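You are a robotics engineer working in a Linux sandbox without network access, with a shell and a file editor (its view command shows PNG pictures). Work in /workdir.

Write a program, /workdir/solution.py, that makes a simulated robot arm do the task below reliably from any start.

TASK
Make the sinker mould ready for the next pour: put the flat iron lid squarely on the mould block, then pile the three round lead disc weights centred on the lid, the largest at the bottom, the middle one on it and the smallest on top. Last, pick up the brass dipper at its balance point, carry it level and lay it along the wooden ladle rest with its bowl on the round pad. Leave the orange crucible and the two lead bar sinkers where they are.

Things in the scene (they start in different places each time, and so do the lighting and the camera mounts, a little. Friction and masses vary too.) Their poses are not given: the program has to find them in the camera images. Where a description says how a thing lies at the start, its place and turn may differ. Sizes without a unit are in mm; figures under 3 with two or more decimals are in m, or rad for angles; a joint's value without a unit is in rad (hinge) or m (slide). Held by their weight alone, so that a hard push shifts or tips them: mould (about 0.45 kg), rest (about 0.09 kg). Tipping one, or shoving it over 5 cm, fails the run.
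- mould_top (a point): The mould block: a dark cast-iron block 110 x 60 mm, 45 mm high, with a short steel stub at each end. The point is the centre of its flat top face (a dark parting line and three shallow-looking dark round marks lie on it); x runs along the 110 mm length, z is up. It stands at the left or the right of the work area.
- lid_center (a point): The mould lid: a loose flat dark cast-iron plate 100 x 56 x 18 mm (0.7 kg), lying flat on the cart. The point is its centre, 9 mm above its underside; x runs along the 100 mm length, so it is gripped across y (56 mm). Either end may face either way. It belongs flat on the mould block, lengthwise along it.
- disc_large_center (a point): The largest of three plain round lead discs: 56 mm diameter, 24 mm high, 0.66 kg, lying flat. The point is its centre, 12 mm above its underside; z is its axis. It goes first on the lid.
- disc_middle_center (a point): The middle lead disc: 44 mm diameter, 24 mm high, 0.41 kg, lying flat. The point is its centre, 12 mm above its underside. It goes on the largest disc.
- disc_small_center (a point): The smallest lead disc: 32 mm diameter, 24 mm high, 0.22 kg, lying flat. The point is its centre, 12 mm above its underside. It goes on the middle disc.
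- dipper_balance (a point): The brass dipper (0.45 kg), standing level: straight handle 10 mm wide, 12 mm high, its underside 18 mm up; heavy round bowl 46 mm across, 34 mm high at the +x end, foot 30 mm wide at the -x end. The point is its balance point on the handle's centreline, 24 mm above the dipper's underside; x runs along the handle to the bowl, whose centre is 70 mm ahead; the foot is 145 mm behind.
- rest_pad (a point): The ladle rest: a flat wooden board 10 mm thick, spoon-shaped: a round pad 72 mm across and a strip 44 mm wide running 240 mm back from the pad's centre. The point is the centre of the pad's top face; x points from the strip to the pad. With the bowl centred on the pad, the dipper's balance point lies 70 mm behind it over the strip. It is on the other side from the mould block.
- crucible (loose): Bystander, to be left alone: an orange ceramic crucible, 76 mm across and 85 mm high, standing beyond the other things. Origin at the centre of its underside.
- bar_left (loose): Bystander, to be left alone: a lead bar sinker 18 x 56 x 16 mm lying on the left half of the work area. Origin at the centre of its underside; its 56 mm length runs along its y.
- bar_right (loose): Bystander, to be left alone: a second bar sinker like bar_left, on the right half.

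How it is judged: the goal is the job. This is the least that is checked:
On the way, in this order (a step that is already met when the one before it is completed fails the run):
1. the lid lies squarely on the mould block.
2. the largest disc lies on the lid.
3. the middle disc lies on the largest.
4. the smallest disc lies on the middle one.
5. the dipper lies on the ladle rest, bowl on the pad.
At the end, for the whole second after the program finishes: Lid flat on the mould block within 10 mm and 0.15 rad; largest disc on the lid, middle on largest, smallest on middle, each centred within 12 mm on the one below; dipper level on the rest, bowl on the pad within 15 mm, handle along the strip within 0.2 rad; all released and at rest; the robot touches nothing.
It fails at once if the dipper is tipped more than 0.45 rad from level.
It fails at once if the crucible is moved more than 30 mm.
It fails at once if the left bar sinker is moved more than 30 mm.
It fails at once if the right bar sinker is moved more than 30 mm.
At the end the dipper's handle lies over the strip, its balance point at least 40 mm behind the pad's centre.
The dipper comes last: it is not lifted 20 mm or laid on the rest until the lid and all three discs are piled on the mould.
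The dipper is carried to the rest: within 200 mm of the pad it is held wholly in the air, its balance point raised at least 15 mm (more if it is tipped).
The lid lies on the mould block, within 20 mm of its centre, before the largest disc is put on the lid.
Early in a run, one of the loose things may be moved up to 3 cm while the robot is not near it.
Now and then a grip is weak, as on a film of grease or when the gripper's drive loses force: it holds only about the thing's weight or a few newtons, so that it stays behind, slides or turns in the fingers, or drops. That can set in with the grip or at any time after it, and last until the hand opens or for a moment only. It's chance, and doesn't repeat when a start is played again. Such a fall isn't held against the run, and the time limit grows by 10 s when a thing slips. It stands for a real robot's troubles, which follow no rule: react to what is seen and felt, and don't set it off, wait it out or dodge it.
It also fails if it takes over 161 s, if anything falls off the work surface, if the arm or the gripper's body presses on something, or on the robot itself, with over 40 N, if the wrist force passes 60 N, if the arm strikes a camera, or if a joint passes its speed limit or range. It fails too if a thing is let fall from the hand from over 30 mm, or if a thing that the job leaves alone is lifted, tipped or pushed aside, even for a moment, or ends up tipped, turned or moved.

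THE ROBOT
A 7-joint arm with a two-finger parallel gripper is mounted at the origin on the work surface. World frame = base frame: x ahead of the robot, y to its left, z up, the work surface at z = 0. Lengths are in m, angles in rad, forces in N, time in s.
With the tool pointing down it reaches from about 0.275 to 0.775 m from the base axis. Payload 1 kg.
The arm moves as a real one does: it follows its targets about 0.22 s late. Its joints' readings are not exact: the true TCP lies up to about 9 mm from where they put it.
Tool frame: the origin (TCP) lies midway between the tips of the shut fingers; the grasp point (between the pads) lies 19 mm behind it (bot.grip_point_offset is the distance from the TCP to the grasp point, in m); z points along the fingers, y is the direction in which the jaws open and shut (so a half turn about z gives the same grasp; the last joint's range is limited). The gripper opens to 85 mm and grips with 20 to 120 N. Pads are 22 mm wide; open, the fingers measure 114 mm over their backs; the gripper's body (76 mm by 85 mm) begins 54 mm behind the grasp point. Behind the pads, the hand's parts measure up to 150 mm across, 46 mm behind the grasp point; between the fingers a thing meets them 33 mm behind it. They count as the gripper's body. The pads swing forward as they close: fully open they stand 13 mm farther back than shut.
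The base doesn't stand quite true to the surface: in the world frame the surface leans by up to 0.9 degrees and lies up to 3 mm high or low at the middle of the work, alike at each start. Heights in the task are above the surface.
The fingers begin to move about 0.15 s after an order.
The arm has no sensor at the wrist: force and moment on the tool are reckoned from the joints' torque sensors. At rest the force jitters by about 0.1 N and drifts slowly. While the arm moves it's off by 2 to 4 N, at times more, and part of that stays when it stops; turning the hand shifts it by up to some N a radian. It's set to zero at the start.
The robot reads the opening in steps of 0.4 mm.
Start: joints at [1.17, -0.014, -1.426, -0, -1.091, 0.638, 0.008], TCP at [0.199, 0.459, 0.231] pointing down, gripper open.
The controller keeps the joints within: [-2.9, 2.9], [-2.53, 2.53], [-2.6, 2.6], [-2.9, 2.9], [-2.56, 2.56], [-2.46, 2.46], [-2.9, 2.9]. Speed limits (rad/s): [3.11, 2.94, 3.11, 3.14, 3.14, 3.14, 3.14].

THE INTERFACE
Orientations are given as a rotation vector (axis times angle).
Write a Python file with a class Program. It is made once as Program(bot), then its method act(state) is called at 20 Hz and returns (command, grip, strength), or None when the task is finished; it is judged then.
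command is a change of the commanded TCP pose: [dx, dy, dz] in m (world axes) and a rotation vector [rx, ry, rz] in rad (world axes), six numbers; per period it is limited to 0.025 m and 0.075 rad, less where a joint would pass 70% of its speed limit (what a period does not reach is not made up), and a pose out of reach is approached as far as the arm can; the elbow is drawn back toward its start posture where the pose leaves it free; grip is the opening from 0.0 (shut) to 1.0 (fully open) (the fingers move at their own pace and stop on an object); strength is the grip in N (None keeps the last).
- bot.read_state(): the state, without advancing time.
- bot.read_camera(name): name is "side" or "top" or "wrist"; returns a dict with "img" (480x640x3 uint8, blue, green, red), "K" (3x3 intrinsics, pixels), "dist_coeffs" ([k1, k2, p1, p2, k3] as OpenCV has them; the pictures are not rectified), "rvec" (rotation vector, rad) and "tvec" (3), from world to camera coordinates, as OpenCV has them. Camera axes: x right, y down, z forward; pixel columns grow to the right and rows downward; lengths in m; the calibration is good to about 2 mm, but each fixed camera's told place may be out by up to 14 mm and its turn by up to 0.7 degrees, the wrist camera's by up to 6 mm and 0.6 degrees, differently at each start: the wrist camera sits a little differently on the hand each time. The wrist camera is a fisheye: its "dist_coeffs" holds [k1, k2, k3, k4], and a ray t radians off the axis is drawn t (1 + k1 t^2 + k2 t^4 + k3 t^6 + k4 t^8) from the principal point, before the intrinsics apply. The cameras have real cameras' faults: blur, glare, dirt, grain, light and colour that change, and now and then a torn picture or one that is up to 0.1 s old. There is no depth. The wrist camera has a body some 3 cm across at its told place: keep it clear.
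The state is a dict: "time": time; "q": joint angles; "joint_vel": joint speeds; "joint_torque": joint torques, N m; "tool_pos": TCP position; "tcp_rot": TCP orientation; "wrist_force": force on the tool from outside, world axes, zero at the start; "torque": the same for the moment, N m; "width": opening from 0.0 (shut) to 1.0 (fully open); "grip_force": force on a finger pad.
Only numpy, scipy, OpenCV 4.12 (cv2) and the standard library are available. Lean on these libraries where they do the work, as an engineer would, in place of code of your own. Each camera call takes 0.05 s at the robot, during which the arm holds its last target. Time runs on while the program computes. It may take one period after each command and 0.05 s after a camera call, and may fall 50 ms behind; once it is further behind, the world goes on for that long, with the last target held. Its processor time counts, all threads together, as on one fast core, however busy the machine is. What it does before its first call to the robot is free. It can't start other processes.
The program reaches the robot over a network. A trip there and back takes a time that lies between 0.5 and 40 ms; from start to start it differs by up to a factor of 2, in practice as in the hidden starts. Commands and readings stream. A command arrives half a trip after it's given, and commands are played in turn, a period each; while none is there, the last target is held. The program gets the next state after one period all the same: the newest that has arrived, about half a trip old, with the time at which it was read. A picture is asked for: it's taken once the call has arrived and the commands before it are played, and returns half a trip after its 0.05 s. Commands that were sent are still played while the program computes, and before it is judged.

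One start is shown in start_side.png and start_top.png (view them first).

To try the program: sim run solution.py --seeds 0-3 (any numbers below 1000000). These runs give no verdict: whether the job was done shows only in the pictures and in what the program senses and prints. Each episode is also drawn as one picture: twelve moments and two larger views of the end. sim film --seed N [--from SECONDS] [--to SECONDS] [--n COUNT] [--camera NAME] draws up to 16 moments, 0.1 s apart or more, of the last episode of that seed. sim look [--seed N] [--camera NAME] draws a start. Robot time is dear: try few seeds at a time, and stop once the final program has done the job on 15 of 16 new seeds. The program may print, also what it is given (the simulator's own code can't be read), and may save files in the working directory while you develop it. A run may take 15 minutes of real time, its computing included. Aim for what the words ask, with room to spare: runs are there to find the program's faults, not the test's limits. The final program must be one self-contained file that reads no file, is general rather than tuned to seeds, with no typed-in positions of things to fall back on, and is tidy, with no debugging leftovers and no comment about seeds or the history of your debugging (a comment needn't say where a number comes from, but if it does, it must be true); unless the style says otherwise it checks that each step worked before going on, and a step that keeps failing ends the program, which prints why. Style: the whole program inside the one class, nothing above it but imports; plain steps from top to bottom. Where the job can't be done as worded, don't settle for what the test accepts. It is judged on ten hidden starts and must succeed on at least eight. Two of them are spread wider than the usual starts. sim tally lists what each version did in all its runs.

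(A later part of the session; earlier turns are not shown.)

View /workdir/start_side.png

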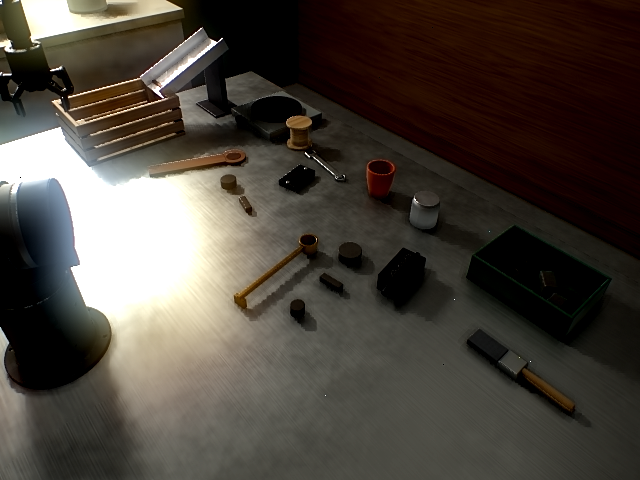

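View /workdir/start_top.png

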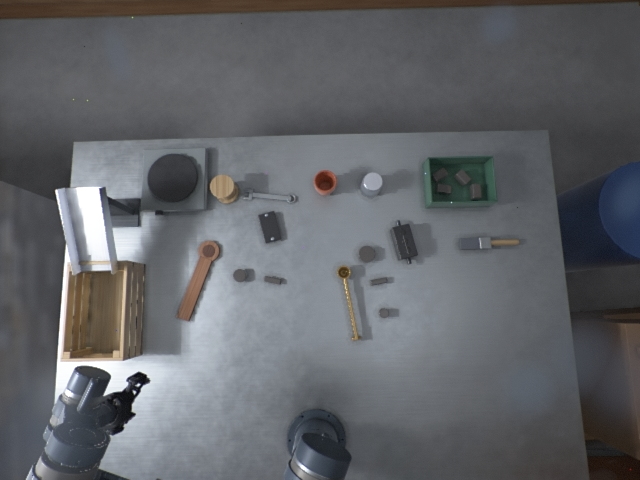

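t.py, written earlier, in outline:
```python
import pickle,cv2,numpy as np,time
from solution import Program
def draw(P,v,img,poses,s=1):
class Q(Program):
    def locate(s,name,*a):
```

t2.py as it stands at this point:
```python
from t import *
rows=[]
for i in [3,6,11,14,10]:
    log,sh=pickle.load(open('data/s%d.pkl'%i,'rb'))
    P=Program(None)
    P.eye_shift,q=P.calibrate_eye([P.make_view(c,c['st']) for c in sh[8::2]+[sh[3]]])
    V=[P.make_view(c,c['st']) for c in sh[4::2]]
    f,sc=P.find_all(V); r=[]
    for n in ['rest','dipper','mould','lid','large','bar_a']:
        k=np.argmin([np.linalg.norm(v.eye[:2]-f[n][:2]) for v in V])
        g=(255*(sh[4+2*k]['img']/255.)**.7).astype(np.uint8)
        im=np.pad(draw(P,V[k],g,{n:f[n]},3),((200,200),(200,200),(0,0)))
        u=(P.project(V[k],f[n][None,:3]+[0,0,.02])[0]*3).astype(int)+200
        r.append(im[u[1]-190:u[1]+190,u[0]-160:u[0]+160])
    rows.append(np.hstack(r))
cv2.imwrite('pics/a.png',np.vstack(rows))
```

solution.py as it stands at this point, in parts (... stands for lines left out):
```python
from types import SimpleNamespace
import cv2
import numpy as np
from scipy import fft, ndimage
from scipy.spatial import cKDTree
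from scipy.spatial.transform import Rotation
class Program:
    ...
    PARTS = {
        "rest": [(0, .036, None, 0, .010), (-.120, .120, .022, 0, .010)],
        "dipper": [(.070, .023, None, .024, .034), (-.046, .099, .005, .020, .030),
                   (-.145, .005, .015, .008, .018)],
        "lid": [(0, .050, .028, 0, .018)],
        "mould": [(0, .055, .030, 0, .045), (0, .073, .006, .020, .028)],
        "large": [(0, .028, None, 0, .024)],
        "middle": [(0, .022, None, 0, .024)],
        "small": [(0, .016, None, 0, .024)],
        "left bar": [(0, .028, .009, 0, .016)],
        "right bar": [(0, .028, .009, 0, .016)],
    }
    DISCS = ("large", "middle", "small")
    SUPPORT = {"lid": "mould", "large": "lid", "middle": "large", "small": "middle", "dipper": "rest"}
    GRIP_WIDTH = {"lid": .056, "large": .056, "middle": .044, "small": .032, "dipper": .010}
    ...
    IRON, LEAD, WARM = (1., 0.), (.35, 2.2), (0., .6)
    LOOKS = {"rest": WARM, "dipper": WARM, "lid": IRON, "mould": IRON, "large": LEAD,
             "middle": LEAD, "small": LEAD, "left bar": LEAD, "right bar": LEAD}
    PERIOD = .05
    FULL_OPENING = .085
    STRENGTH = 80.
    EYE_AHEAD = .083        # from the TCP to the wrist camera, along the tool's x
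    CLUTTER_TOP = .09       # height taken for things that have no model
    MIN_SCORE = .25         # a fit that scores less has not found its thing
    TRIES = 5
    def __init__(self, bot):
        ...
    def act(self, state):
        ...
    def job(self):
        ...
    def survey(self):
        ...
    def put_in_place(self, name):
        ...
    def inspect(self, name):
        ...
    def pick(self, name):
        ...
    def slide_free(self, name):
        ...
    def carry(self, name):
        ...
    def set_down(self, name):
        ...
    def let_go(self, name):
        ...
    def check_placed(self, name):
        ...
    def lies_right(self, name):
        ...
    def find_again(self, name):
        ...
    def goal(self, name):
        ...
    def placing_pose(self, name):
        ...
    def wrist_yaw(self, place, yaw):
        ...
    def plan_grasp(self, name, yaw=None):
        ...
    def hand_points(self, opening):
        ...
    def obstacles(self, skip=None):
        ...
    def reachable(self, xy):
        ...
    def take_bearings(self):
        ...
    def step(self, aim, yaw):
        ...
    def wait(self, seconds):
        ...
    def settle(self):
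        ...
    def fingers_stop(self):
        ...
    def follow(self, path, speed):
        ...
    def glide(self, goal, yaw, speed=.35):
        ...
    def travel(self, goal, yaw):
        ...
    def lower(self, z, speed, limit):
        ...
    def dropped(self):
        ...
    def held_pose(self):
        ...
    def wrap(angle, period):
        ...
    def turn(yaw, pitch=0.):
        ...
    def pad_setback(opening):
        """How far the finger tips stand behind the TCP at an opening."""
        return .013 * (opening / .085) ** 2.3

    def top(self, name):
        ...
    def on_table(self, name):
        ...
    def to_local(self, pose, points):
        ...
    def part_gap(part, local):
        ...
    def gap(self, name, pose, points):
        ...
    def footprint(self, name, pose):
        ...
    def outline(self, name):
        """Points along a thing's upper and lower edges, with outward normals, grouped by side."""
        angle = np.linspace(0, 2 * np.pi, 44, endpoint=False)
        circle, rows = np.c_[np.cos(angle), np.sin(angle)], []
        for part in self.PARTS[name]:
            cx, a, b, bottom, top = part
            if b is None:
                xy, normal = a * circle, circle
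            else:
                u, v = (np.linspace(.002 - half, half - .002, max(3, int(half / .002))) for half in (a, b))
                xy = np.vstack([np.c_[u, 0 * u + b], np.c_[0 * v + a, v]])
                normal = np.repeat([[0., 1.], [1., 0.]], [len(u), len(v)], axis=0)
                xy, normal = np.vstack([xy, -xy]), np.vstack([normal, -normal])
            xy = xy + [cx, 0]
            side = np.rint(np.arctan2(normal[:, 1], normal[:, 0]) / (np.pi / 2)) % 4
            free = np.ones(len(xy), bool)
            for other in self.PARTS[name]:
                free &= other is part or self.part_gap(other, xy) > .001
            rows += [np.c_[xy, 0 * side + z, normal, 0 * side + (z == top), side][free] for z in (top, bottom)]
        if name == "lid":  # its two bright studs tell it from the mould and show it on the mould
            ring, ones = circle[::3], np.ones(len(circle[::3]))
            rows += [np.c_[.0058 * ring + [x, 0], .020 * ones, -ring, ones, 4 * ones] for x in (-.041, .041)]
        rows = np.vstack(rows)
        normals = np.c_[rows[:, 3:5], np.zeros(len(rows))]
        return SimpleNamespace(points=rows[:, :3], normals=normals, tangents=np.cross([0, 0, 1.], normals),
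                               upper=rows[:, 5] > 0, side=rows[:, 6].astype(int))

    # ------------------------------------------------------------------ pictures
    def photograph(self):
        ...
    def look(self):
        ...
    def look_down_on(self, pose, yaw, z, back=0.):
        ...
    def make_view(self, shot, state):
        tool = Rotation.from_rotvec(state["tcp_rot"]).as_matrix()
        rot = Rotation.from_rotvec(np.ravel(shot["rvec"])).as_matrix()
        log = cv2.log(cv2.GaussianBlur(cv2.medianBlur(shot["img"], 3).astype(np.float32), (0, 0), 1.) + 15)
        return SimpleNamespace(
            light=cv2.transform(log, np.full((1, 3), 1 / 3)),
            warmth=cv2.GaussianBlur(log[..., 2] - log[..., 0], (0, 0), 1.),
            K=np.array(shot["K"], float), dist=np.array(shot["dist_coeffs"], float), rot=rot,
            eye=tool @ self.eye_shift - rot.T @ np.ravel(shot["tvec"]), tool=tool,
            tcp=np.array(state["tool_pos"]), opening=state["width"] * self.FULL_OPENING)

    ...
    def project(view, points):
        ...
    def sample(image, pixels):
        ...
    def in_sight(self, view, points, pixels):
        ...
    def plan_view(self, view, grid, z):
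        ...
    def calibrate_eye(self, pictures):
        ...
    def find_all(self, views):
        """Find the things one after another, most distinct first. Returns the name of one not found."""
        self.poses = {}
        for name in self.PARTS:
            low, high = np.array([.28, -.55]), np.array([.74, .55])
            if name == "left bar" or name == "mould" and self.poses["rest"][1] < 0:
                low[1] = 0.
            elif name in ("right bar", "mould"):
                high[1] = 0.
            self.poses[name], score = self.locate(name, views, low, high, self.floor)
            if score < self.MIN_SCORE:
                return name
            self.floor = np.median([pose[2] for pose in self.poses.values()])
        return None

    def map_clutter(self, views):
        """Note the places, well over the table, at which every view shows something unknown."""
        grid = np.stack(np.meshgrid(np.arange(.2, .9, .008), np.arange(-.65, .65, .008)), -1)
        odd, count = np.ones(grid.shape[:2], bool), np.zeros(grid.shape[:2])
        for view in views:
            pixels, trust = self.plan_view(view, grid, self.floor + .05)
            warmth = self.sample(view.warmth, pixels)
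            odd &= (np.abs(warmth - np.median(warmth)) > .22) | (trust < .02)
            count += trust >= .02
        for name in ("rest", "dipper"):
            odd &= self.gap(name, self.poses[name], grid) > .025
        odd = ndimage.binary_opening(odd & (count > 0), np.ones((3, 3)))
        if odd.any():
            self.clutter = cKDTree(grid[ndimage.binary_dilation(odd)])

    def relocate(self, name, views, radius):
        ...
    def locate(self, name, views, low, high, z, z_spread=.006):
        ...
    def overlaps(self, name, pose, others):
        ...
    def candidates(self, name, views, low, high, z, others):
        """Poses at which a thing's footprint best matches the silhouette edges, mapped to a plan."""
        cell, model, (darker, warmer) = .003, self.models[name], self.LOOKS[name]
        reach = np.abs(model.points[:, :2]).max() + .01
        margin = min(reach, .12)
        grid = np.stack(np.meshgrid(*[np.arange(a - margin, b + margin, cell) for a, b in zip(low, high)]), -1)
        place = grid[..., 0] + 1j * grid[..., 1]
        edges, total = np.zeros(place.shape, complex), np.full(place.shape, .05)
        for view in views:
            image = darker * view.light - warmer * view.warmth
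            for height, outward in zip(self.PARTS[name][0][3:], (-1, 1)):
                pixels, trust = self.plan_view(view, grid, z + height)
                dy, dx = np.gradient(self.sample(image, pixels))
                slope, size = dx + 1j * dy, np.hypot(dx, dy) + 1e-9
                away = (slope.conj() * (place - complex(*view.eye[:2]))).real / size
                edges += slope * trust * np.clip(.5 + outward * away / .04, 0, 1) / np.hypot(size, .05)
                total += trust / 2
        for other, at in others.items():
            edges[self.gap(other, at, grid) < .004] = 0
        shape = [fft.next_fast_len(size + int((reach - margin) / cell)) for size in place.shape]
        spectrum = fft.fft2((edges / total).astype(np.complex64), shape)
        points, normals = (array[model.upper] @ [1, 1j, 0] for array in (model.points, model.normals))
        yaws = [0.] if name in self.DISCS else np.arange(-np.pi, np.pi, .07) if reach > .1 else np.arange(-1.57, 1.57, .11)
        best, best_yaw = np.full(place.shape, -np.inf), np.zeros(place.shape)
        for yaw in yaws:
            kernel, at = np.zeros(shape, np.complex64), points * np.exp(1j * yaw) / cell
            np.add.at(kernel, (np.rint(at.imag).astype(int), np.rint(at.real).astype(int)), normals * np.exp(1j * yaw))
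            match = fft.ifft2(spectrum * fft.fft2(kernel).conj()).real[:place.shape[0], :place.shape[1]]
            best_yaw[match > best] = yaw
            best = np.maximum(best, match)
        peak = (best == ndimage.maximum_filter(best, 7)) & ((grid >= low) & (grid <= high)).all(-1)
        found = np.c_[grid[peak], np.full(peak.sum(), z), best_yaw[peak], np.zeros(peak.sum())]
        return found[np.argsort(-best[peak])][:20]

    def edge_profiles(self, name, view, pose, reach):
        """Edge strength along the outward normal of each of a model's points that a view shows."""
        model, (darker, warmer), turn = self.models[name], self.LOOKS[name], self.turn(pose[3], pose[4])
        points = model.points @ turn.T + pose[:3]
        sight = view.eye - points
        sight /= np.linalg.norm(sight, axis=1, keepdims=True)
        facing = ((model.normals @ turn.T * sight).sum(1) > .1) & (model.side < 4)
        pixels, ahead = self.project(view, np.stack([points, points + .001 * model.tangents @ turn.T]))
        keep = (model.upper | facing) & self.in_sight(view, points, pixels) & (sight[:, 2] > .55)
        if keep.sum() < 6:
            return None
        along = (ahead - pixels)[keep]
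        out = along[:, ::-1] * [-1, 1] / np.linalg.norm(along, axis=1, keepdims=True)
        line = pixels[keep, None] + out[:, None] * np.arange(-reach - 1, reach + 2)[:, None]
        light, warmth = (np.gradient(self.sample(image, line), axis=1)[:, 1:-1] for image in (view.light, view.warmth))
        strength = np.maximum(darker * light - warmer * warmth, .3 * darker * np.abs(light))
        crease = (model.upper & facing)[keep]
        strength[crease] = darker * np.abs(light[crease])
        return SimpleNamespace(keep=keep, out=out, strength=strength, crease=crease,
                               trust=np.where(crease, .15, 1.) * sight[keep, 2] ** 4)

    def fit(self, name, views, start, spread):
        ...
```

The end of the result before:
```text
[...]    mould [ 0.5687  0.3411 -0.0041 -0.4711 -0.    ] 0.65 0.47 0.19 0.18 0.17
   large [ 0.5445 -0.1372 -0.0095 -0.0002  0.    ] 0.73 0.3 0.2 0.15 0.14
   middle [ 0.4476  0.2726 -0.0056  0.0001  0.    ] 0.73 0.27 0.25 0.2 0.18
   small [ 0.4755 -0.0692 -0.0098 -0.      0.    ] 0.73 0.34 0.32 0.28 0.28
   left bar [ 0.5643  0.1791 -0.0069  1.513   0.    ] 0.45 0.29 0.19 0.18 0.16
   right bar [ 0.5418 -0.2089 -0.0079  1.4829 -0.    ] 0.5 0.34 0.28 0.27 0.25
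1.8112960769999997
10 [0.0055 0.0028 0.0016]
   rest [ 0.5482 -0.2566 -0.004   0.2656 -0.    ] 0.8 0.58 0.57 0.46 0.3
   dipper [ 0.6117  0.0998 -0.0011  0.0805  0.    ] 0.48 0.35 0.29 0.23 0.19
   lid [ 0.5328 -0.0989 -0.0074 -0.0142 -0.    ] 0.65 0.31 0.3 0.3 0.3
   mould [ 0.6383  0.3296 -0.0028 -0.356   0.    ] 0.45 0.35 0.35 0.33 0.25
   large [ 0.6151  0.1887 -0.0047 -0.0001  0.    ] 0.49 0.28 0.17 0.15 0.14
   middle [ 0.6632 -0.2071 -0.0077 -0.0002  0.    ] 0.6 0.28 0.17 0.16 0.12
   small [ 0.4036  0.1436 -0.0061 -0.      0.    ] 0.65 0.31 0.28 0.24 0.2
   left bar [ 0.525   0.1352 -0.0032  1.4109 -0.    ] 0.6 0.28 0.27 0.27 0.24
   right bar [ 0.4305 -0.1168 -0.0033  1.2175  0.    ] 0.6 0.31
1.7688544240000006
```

```bash
cd /workdir; python3 - <<'E'
s=open('solution.py').read()
s=s.replace('''        return SimpleNamespace(
            light=cv2.transform(log, np.full((1, 3), 1 / 3)),
            warmth=cv2.GaussianBlur(log[..., 2] - log[..., 0], (0, 0), 1.),
''','''        warmth = cv2.GaussianBlur(log[..., 2] - log[..., 0], (0, 0), 1.)
        warmth -= np.median(warmth[40:300:4, 120:520:4])
        return SimpleNamespace(
            light=cv2.transform(log, np.full((1, 3), 1 / 3)), warmth=warmth,
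            drab=cv2.erode((warmth < .33).astype(np.float32), np.ones((9, 9))),
''')
s=s.replace('''            warmth = self.sample(view.warmth, pixels)
            odd &= (np.abs(warmth - np.median(warmth)) > .22)''','''            odd &= (np.abs(self.sample(view.warmth, pixels)) > .22)''')
s=s.replace('''                slope, size = dx''','''                if self.LOOKS[name] != self.WARM:
                    dx, dy = np.array([dx, dy]) * self.sample(view.drab, pixels)
                slope, size = dx''')
s=s.replace('''        return SimpleNamespace(keep=keep''','''        if self.LOOKS[name] != self.WARM:
            strength *= self.sample(view.drab, line[:, 1:-1])
        return SimpleNamespace(keep=keep''')
open('solution.py','w').write(s)
E
cat > t2.py <<'E'
from t import *
rows=[]
for i in [15,6,2,14,10]:
    log,sh=pickle.load(open('data/s%d.pkl'%i,'rb'))
    P=Q(None)
    P.calibrate_eye([(c,c['st']) for c in sh[8::2]+[sh[3]]])
    V=[P.make_view(c,c['st']) for c in sh[4::2]]
    P.find_all(V); r=[]; f=P.poses
    for n,j in [('rest',0),('rest',1),('mould',0),('mould',1),('lid',0),('lid',1)]:
        k=np.argsort([np.linalg.norm(v.eye[:2]-f[n][:2]) for v in V])[j]
        g=(255*(sh[4+2*k]['img']/255.)**.7).astype(np.uint8)
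        im=np.pad(draw(P,V[k],g,{n:f[n]},3),((200,200),(200,200),(0,0)))
        u=(P.project(V[k],f[n][None,:3]+[0,0,.02])[0]*3).astype(int)+200
        r.append(im[u[1]-190:u[1]+190,u[0]-160:u[0]+160])
    rows.append(np.hstack(r))
cv2.imwrite('pics/a.png',np.vstack(rows))
E
python3 t2.py | grep bar
```

View /workdir/pics/a.png

```text
   left bar [ 0.5643  0.1791 -0.0067  1.5175  0.    ] 0.44 0.28 0.19 0.19 0.16
   right bar [ 0.5418 -0.2089 -0.0078  1.4835 -0.    ] 0.5 0.33 0.28 0.28 0.25
   left bar [ 0.5208  0.1635 -0.0066 -1.4907  0.    ] 0.58 0.28 0.23 0.22 0.19
   right bar [ 0.5448 -0.1626 -0.0078  1.4511  0.    ] 0.62 0.34 0.32 0.3 0.22
   left bar [ 0.4997  0.1623 -0.0026 -1.0474 -0.    ] 0.36 0.34 0.18 0.14 0.13
   right bar [ 0.6607 -0.2216 -0.0033  1.3385 -0.    ] 0.46 0.24 0.22 0.18
   left bar [ 0.5506  0.1604 -0.0061 -1.4456  0.    ] 0.34 0.25 0.2 0.19 0.17
   right bar [ 0.5582 -0.1891 -0.0093  1.3712  0.    ] 0.5 0.39 0.35 0.3 0.29
   left bar [ 0.525   0.1353 -0.0032  1.4078  0.    ] 0.56 0.24 0.23 0.19 0.18
   right bar [ 0.4304 -0.1168 -0.0034  1.2165  0.    ] 0.6 0.31 0.31 0.25 0.21
```

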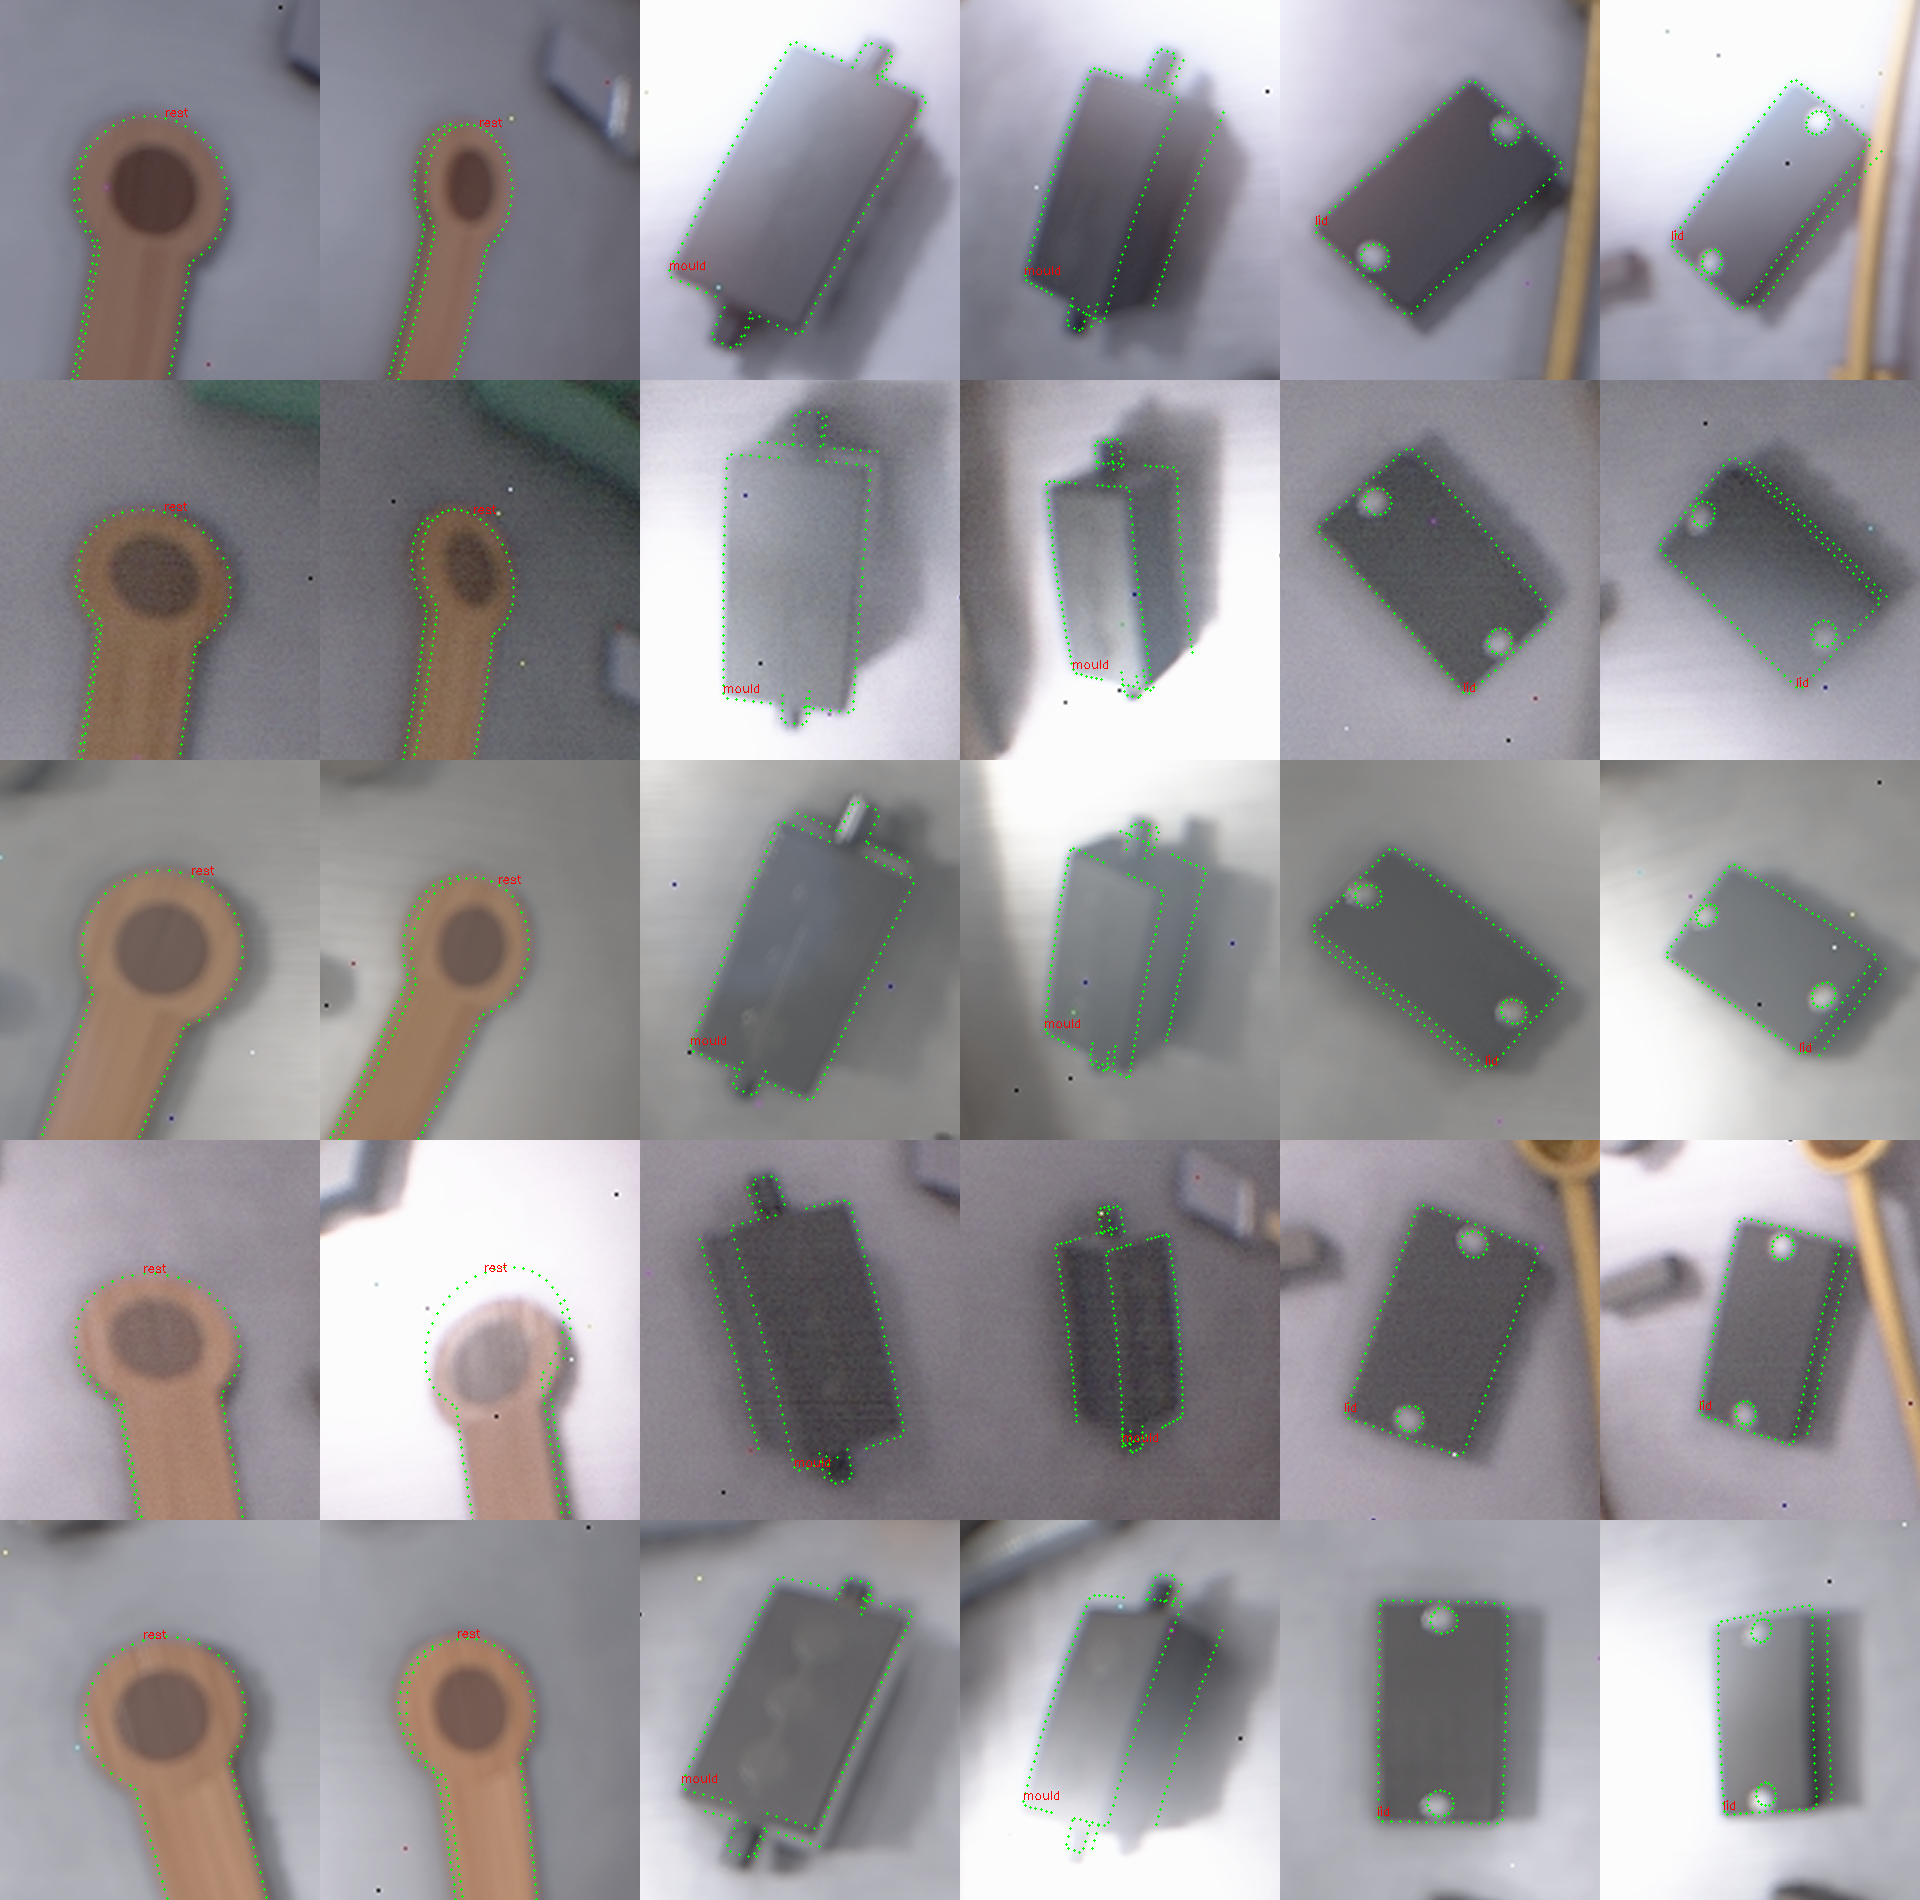

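```bash
cd /workdir; python3 - <<'E'
s=open('solution.py').read()
s=s.replace('''self.poses.values()])
        return None''','''self.poses.values()])
        for pose in self.poses.values():  # a thing that moved between the views gets a false height
            pose[2] = np.clip(pose[2], self.floor - .005, self.floor + .005)
        return None''')
open('solution.py','w').write(s)
E
cat > dbg_tail.py <<'E'

import pickle, os, time
Base=Program
np.set_printoptions(precision=4,suppress=True,linewidth=150)
class Program(Base):
    def __init__(s,bot):
        s.log=[];s.pics=[];s.fits=[];s.ev=[];s.depth=0
        super().__init__(bot)
    def note(s,*a):
        s.ev.append('%.2f '%s.state['time']+' '.join(str(x) for x in a))
    def act(s,st):
        try: r=super().act(st)
        except Exception:
            import traceback; print(traceback.format_exc()); r=None
        s.log.append((st,s.aim.copy(),s.yaw,s.opening,s.held.name if s.held else None))
        if r is None or len(s.log)%200==0:
            pickle.dump(dict(log=s.log,pics=s.pics,fits=s.fits,ev=s.ev,eye=s.eye_shift,poses=s.poses),open('data/run_%s.pkl'%s.tag(),'wb')) if r is None else open('data/ev_%s.txt'%s.tag(),'w').write('\n'.join(s.ev))
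            if r is None: print('TAG',s.tag())
        return r
    def tag(s):
        if not hasattr(s,'_t'): s._t=os.urandom(3).hex()
        return s._t
    def make_view(s,shot,state):
        v=super().make_view(shot,state)
        for i,p in enumerate(s.pics):
            if p[0] is shot: v.id=i;break
        else: v.id=len(s.pics); s.pics.append((shot,state))
        return v
    def fit(s,name,views,start,spread):
        r=super().fit(name,views,start,spread)
        if not s.depth:
            s.fits.append((name,[v.id for v in views],r[0].copy(),r[1],np.array(start),spread)); s.note('fit',name,[v.id for v in views],r[0][:4],'d',(r[0]-start)[:4],round(r[1],2))
        return r
    def locate(s,name,views,*a):
        s.depth+=1; r=super().locate(name,views,*a); s.depth-=1
        s.fits.append((name,[v.id for v in views],r[0].copy(),r[1],None,a)); s.note('locate',name,[v.id for v in views],r[0][:4],round(r[1],2)); return r
    def plan_grasp(s,*a):
        g=super().plan_grasp(*a); s.note('grasp',a[0],g.tcp,round(g.yaw,2),round(g.opening,3)); return g
    def lower(s,z,v,l):
        r=yield from super().lower(z,v,l); s.note('lower to %.4f'%z,r,s.state['tool_pos'],s.state['wrist_force'].round(1)); return r
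    def fingers_stop(s):
        yield from super().fingers_stop(); s.note('fingers %.1f mm %.1f N'%(s.state['width']*85,s.state['grip_force']),s.state['wrist_force'].round(1))
    def lies_right(s,name):
        r=super().lies_right(name); s.note('PLACED',name,r,(s.poses[name]-s.goal(name))[:4]); return r
E
cat > go.sh <<'E'
#!/bin/bash
cat solution.py dbg_tail.py > dbg.py
for i in "$@"; do ( sim run dbg.py --seeds $i > data/out_$i.txt; t=$(grep TAG data/out_$i.txt | awk '{print $2}'); [ -n "$t" ] && mv data/run_$t.pkl data/r$i.pkl && rm -f data/ev_$t.txt; cat data/out_$i.txt ); done
E
chmod +x go.sh; cat > ev.py <<'E'
import pickle,sys
d=pickle.load(open('data/r%s.pkl'%sys.argv[1],'rb'));print(d['eye']);print('\n'.join(d['ev']))
E
time ./go.sh 11; python3 ev.py 11
```

```text
seed 11: stopped at 16.52 s: the force at the wrist passed 60 N (16.52 s, 1.78 s of it while the program computed)
  peaks (forces smoothed over 0.04 s; joint_speed as a share of its limit): {'wrist_N': 65.83, 'joint_speed': 0.23}
seed 11 drawn, picture: /workdir/pics/film_10_11.png
1 run

real	0m33.410s
user	0m0.043s
sys	0m0.027s
Traceback (most recent call last):
  File "/workdir/ev.py", line 2, in <module>
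    d=pickle.load(open('data/r%s.pkl'%sys.argv[1],'rb'));print(d['eye']);print('\n'.join(d['ev']))
                  ~~~~^^^^^^^^^^^^^^^^^^^^^^^^^^^^^^^^^
FileNotFoundError: [Errno 2] No such file or directory: 'data/r11.pkl'
```

```bash
cd /workdir; cat data/ev_*; sim film --seed 11 --from 13 --to 16.5 --n 8 --camera wrist
```

View /workdir/pics/film_10_11.png

```text
9.18 locate rest [0, 1, 2, 3, 4] [ 0.4625 -0.3877 -0.0032 -0.3072] 0.8
9.18 locate dipper [0, 1, 2, 3, 4] [ 0.4775 -0.0417 -0.0053 -0.1896] 0.58
9.18 locate lid [0, 1, 2, 3, 4] [ 0.6088  0.0083 -0.0051  1.1202] 0.5
9.18 locate mould [0, 1, 2, 3, 4] [ 0.4804  0.2864 -0.0047 -0.4762] 0.53
9.18 locate large [0, 1, 2, 3, 4] [ 0.5283 -0.2651 -0.0089 -0.0004] 0.59
9.18 locate middle [0, 1, 2, 3, 4] [ 0.4063 -0.2575 -0.0086 -0.0001] 0.66
9.18 locate small [0, 1, 2, 3, 4] [ 0.5028  0.1328 -0.0078 -0.0001] 0.65
9.18 locate left bar [0, 1, 2, 3, 4] [ 0.5968  0.16   -0.0068  1.4279] 0.6
9.18 locate right bar [0, 1, 2, 3, 4] [ 0.568  -0.1634 -0.0066  1.2755] 0.62
9.18 grasp lid [ 0.6088  0.0083 -0.0061] 1.12 0.08picture: /workdir/pics/part_0_11.png
```

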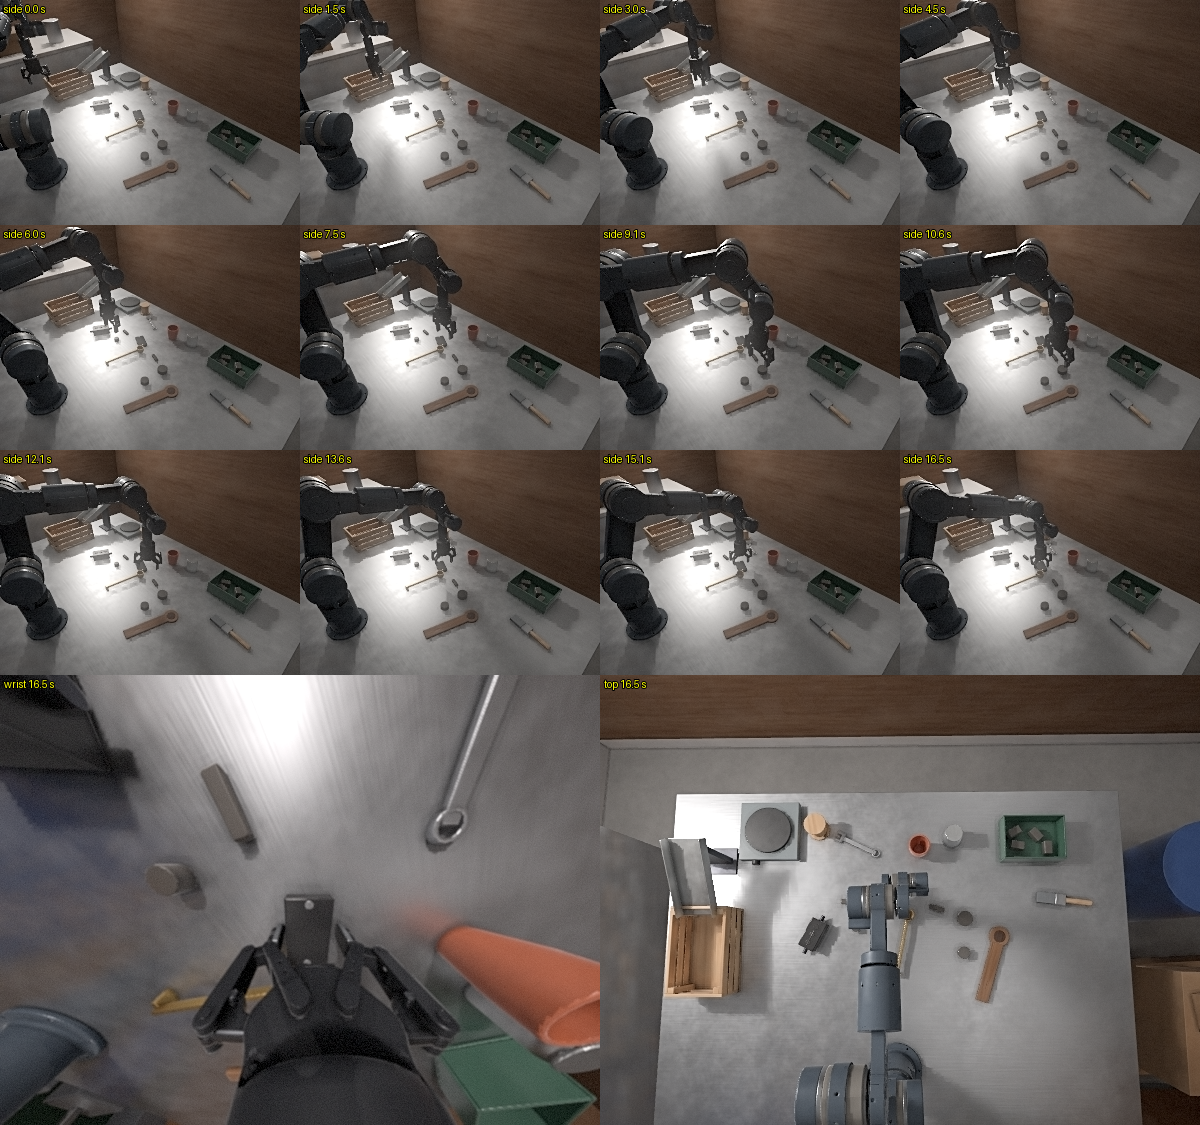

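```bash
cd /workdir; rm data/ev_*; python3 - <<'E'
s=open('solution.py').read()
s=s.replace("return .013 * (opening / .085) ** 2.3","return .0572 - np.sqrt(.0575 ** 2 - (opening / 2 - .0055) ** 2)")
s=s.replace('"""How far the finger tips stand behind the TCP at an opening."""','"""How far the finger tips, which swing on an arc, stand behind the TCP at an opening."""')
open('solution.py','w').write(s)
s=open('dbg_tail.py').read()
a=s.index("        if r is None or len");b=s.index("        return r\n    def tag")
s=s[:a]+'''        if r is None or len(s.log)%4==0:
            with open('data/run_%s.pkl'%s.tag(),'ab') as f:
                L=dict(log=s.log,pics=s.pics,fits=s.fits,ev=s.ev); n=getattr(s,'_n',{})
                pickle.dump(({k:v[n.get(k,0):] for k,v in L.items()},s.eye_shift,s.poses),f); s._n={k:len(v) for k,v in L.items()}
'''+s[b:]
s=s.replace("s._t=os.urandom(3).hex()","s._t=os.urandom(3).hex(); print('TAG',s._t)")
open('dbg_tail.py','w').write(s)
E
cat > ev.py <<'E'
import pickle,sys
def load(i):
    d=dict(log=[],pics=[],fits=[],ev=[])
    with open('data/r%s.pkl'%i,'rb') as f:
        while True:
            try: L,d['eye'],d['poses']=pickle.load(f)
            except EOFError: return d
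            for k in L: d[k]+=L[k]
if __name__=='__main__':
    d=load(sys.argv[1]);print(d['eye']);print('\n'.join(d['ev']))
E
cat > cal_tail.py <<'E'
class Program(Program):
    def job(s):
        s.take_bearings()
        yield from s.survey()
        p=s.poses['middle'].copy(); b=np.arctan2(p[1],p[0])
        for yaw in (-1.6,0,1.6):
            for back in (0,-.083):
                v=yield from s.look_down_on(p,b+yaw,s.top('middle')+(.07 if back==0 else .035),back)
                s.fit('middle',[v],p,(.01,.01,.01,.1,1e-4))
        yield from s.travel([p[0]-.06,p[1]+.02,.05],0.)
        for w in (0.,.056):
            s.opening=w
            yield from s.fingers_stop()
            yield from s.glide([*s.aim[:2],p[2]+.012-s.pad_setback(w)],0.,.1)
            yield from s.settle()
            yield from s.lower(p[2]-.02,.004,5.)
            yield from s.wait(.5)
            yield from s.glide(s.aim+[0,0,.02],0.)
E
cat solution.py dbg_tail.py cal_tail.py > dbg.py; sim run dbg.py --seeds 11; mv data/run_*.pkl data/rc11.pkl; python3 ev.py c11
python3 -c "
from ev import *
import numpy as np
d=load('c11')
for st,a,y,o,h in d['log'][-260:]:
  if abs(st['wrist_force'][2])>2 or int(st['time']*20)%10==0: print('%.2f %.4f %.4f'%(st['time'],a[2],st['tool_pos'][2]),st['wrist_force'].round(1))"
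```

```text
seed 11: ran (34.6 s, 2.17 s of it while the program computed)
  peaks (forces smoothed over 0.04 s; joint_speed as a share of its limit): {'wrist_N': 11.48, 'joint_speed': 0.42}
  printed:
    TAG 5e69ec
seed 11 drawn, picture: /workdir/pics/film_11_11.png
1 run
[ 0.00653333 -0.0026      0.00286667]
9.18 locate rest [0, 1, 2, 3, 4] [ 0.4623 -0.3877 -0.0032 -0.3072] 0.8
9.18 locate dipper [0, 1, 2, 3, 4] [ 0.4772 -0.0417 -0.0054 -0.1897] 0.59
9.18 locate lid [0, 1, 2, 3, 4] [ 0.6087  0.0083 -0.0051  1.1194] 0.5
9.18 locate mould [0, 1, 2, 3, 4] [ 0.4802  0.2864 -0.0047 -0.4765] 0.53
9.18 locate large [0, 1, 2, 3, 4] [ 0.5282 -0.265  -0.0088 -0.0004] 0.6
9.18 locate middle [0, 1, 2, 3, 4] [ 0.4061 -0.2575 -0.0086 -0.0001] 0.66
9.18 locate small [0, 1, 2, 3, 4] [ 0.5027  0.1327 -0.0078 -0.0001] 0.64
9.18 locate left bar [0, 1, 2, 3, 4] [ 0.5966  0.1599 -0.0069  1.4283] 0.6
9.18 locate right bar [0, 1, 2, 3, 4] [ 0.5679 -0.1633 -0.0066  1.2762] 0.63
14.35 fit middle [5] [ 0.4073 -0.2523 -0.0124 -0.0001] d [ 0.0012  0.0052 -0.0038 -0.    ] 0.79
15.76 fit middle [6] [ 0.4088 -0.2486 -0.017  -0.0001] d [ 0.0027  0.0089 -0.0084 -0.    ] 0.6
18.32 fit middle [7] [ 0.4061 -0.2544 -0.0115 -0.0001] d [-0.      0.0031 -0.0028 -0.    ] 0.76
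19.92 fit middle [8] [ 0.4036 -0.252  -0.0145 -0.0001] d [-0.0026  0.0055 -0.0059 -0.    ] 0.52
22.48 fit middle [9] [ 0.407  -0.255  -0.0152 -0.0001] d [ 0.0009  0.0025 -0.0065 -0.    ] 0.71
23.88 fit middle [10] [ 0.4064 -0.2568 -0.0137 -0.0001] d [ 0.0003  0.0007 -0.005  -0.    ] 0.63
26.23 fingers 0.0 mm 0.0 N [-1.8 -1.1  1.4]
28.53 lower to -0.0286 True [ 0.3461 -0.2374 -0.0004] [-3.2  1.9 10.4]
30.28 fingers 55.8 mm 0.0 N [-2.7  0.8  0.8]
32.28 lower to -0.0286 True [ 0.3461 -0.2373 -0.0046] [-3.5  0.4 11.7]
20.02 0.0511 0.0505 [-1.   2.8  0.6]
20.52 0.0623 0.0536 [-2.3  2.4  0.8]
20.57 0.0636 0.0544 [-1.7  1.4  2.1]
21.02 0.0753 0.0641 [-2.3  1.5  0.9]
21.52 0.0852 0.0774 [-0.7 -0.6  0.3]
22.02 0.0854 0.0828 [-1.1  0.7  0.3]
22.52 0.0839 0.0853 [-0.   0.4  0. ]
23.02 0.0508 0.0698 [-2.  -1.4  1. ]
23.52 0.0504 0.0518 [-1.1 -0.1 -0.1]
24.03 0.0506 0.0505 [-1.1 -0.2  0.1]
24.53 0.0503 0.0467 [-0.6 -0.6  0.4]
25.03 0.0500 0.0468 [ 0.7  0.8 -0.4]
25.53 0.0500 0.0487 [-1.9 -1.9  0.4]
26.03 0.0500 0.0497 [-1.4 -1.1  1.5]
26.53 0.0250 0.0479 [-1.8 -0.6  1.5]
27.03 0.0034 0.0076 [-1.8  1.1  0.4]
27.53 0.0024 0.0034 [-1.3  1.2  0.7]
28.03 0.0004 0.0013 [-1.6  0.4  0.9]
28.48 -0.0004 -0.0004 [-3.2  1.7  9.6]
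28.53 -0.0004 -0.0004 [-3.2  1.9 10.4]
28.58 -0.0004 -0.0004 [-3.8  2.3 10.9]
28.63 -0.0004 -0.0004 [-3.9  2.1 11. ]
28.68 -0.0004 -0.0004 [-4.   2.1 11. ]
28.73 -0.0004 -0.0004 [-3.9  2.3 11.1]
28.78 -0.0004 -0.0004 [-4.1  2.3 11. ]
28.83 -0.0004 -0.0004 [-4.1  2.2 10.9]
28.88 -0.0004 -0.0004 [-4.   2.3 11.1]
28.93 -0.0004 -0.0004 [-3.9  2.1 11.1]
28.98 -0.0004 -0.0004 [-3.9  2.2 11. ]
29.03 0.0004 -0.0004 [-4.   2.3 10.9]
29.08 0.0022 -0.0004 [-4.1  2.3 11.2]
29.13 0.0050 -0.0004 [-4.1  2.3 10.9]
29.18 0.0078 -0.0004 [-4.1  2.3 10.8]
29.23 0.0107 -0.0004 [-3.9  2.3 11.1]
29.28 0.0135 -0.0004 [-4.1  2.2 11.3]
29.33 0.0164 -0.0004 [-2.3  1.1  4.9]
29.53 0.0196 0.0068 [-2.1  0.4  1.8]
30.03 0.0196 0.0188 [-2.5  1.1  0.8]
30.53 0.0024 0.0193 [-2.9  1.   0.9]
31.03 -0.0009 -0.0001 [-1.7  0.7  1.9]
31.08 -0.0011 -0.0002 [-1.8  0.8  2.1]
31.18 -0.0015 -0.0004 [-2.   1.1  2.1]
31.53 -0.0029 -0.0020 [-2.3  1.4  1.8]
31.93 -0.0045 -0.0036 [-1.6  0.8  2.2]
31.98 -0.0047 -0.0038 [-1.3  1.   2.1]
32.03 -0.0049 -0.0040 [-1.5  1.2  1.9]
32.18 -0.0055 -0.0046 [-2.7 -0.5  5.7]
32.23 -0.0046 -0.0046 [-3.   0.  10.5]
32.28 -0.0046 -0.0046 [-3.5  0.4 11.7]
32.33 -0.0046 -0.0047 [-3.6  0.2 13.1]
32.38 -0.0046 -0.0046 [-3.6  0.2 13.2]
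32.43 -0.0046 -0.0047 [-3.8  0.3 13.1]
32.48 -0.0046 -0.0047 [-3.7  0.  13.2]
32.53 -0.0046 -0.0047 [-3.7  0.3 12.8]
32.58 -0.0046 -0.0047 [-3.6  0.5 13. ]
32.63 -0.0046 -0.0047 [-3.7  0.3 13. ]
32.68 -0.0046 -0.0047 [-3.8  0.2 13. ]
32.73 -0.0046 -0.0046 [-3.7  0.3 12.9]
32.78 -0.0038 -0.0047 [-3.6  0.3 13. ]
32.83 -0.0020 -0.0047 [-3.6  0.4 13. ]
32.88 0.0007 -0.0047 [-3.7  0.3 13. ]
32.93 0.0036 -0.0047 [-3.5  0.3 13.1]
32.98 0.0064 -0.0047 [-3.7  0.3 13. ]
33.03 0.0093 -0.0047 [-3.6  0.3 12.9]
33.08 0.0122 -0.0046 [-1.9 -1.   6.5]
```

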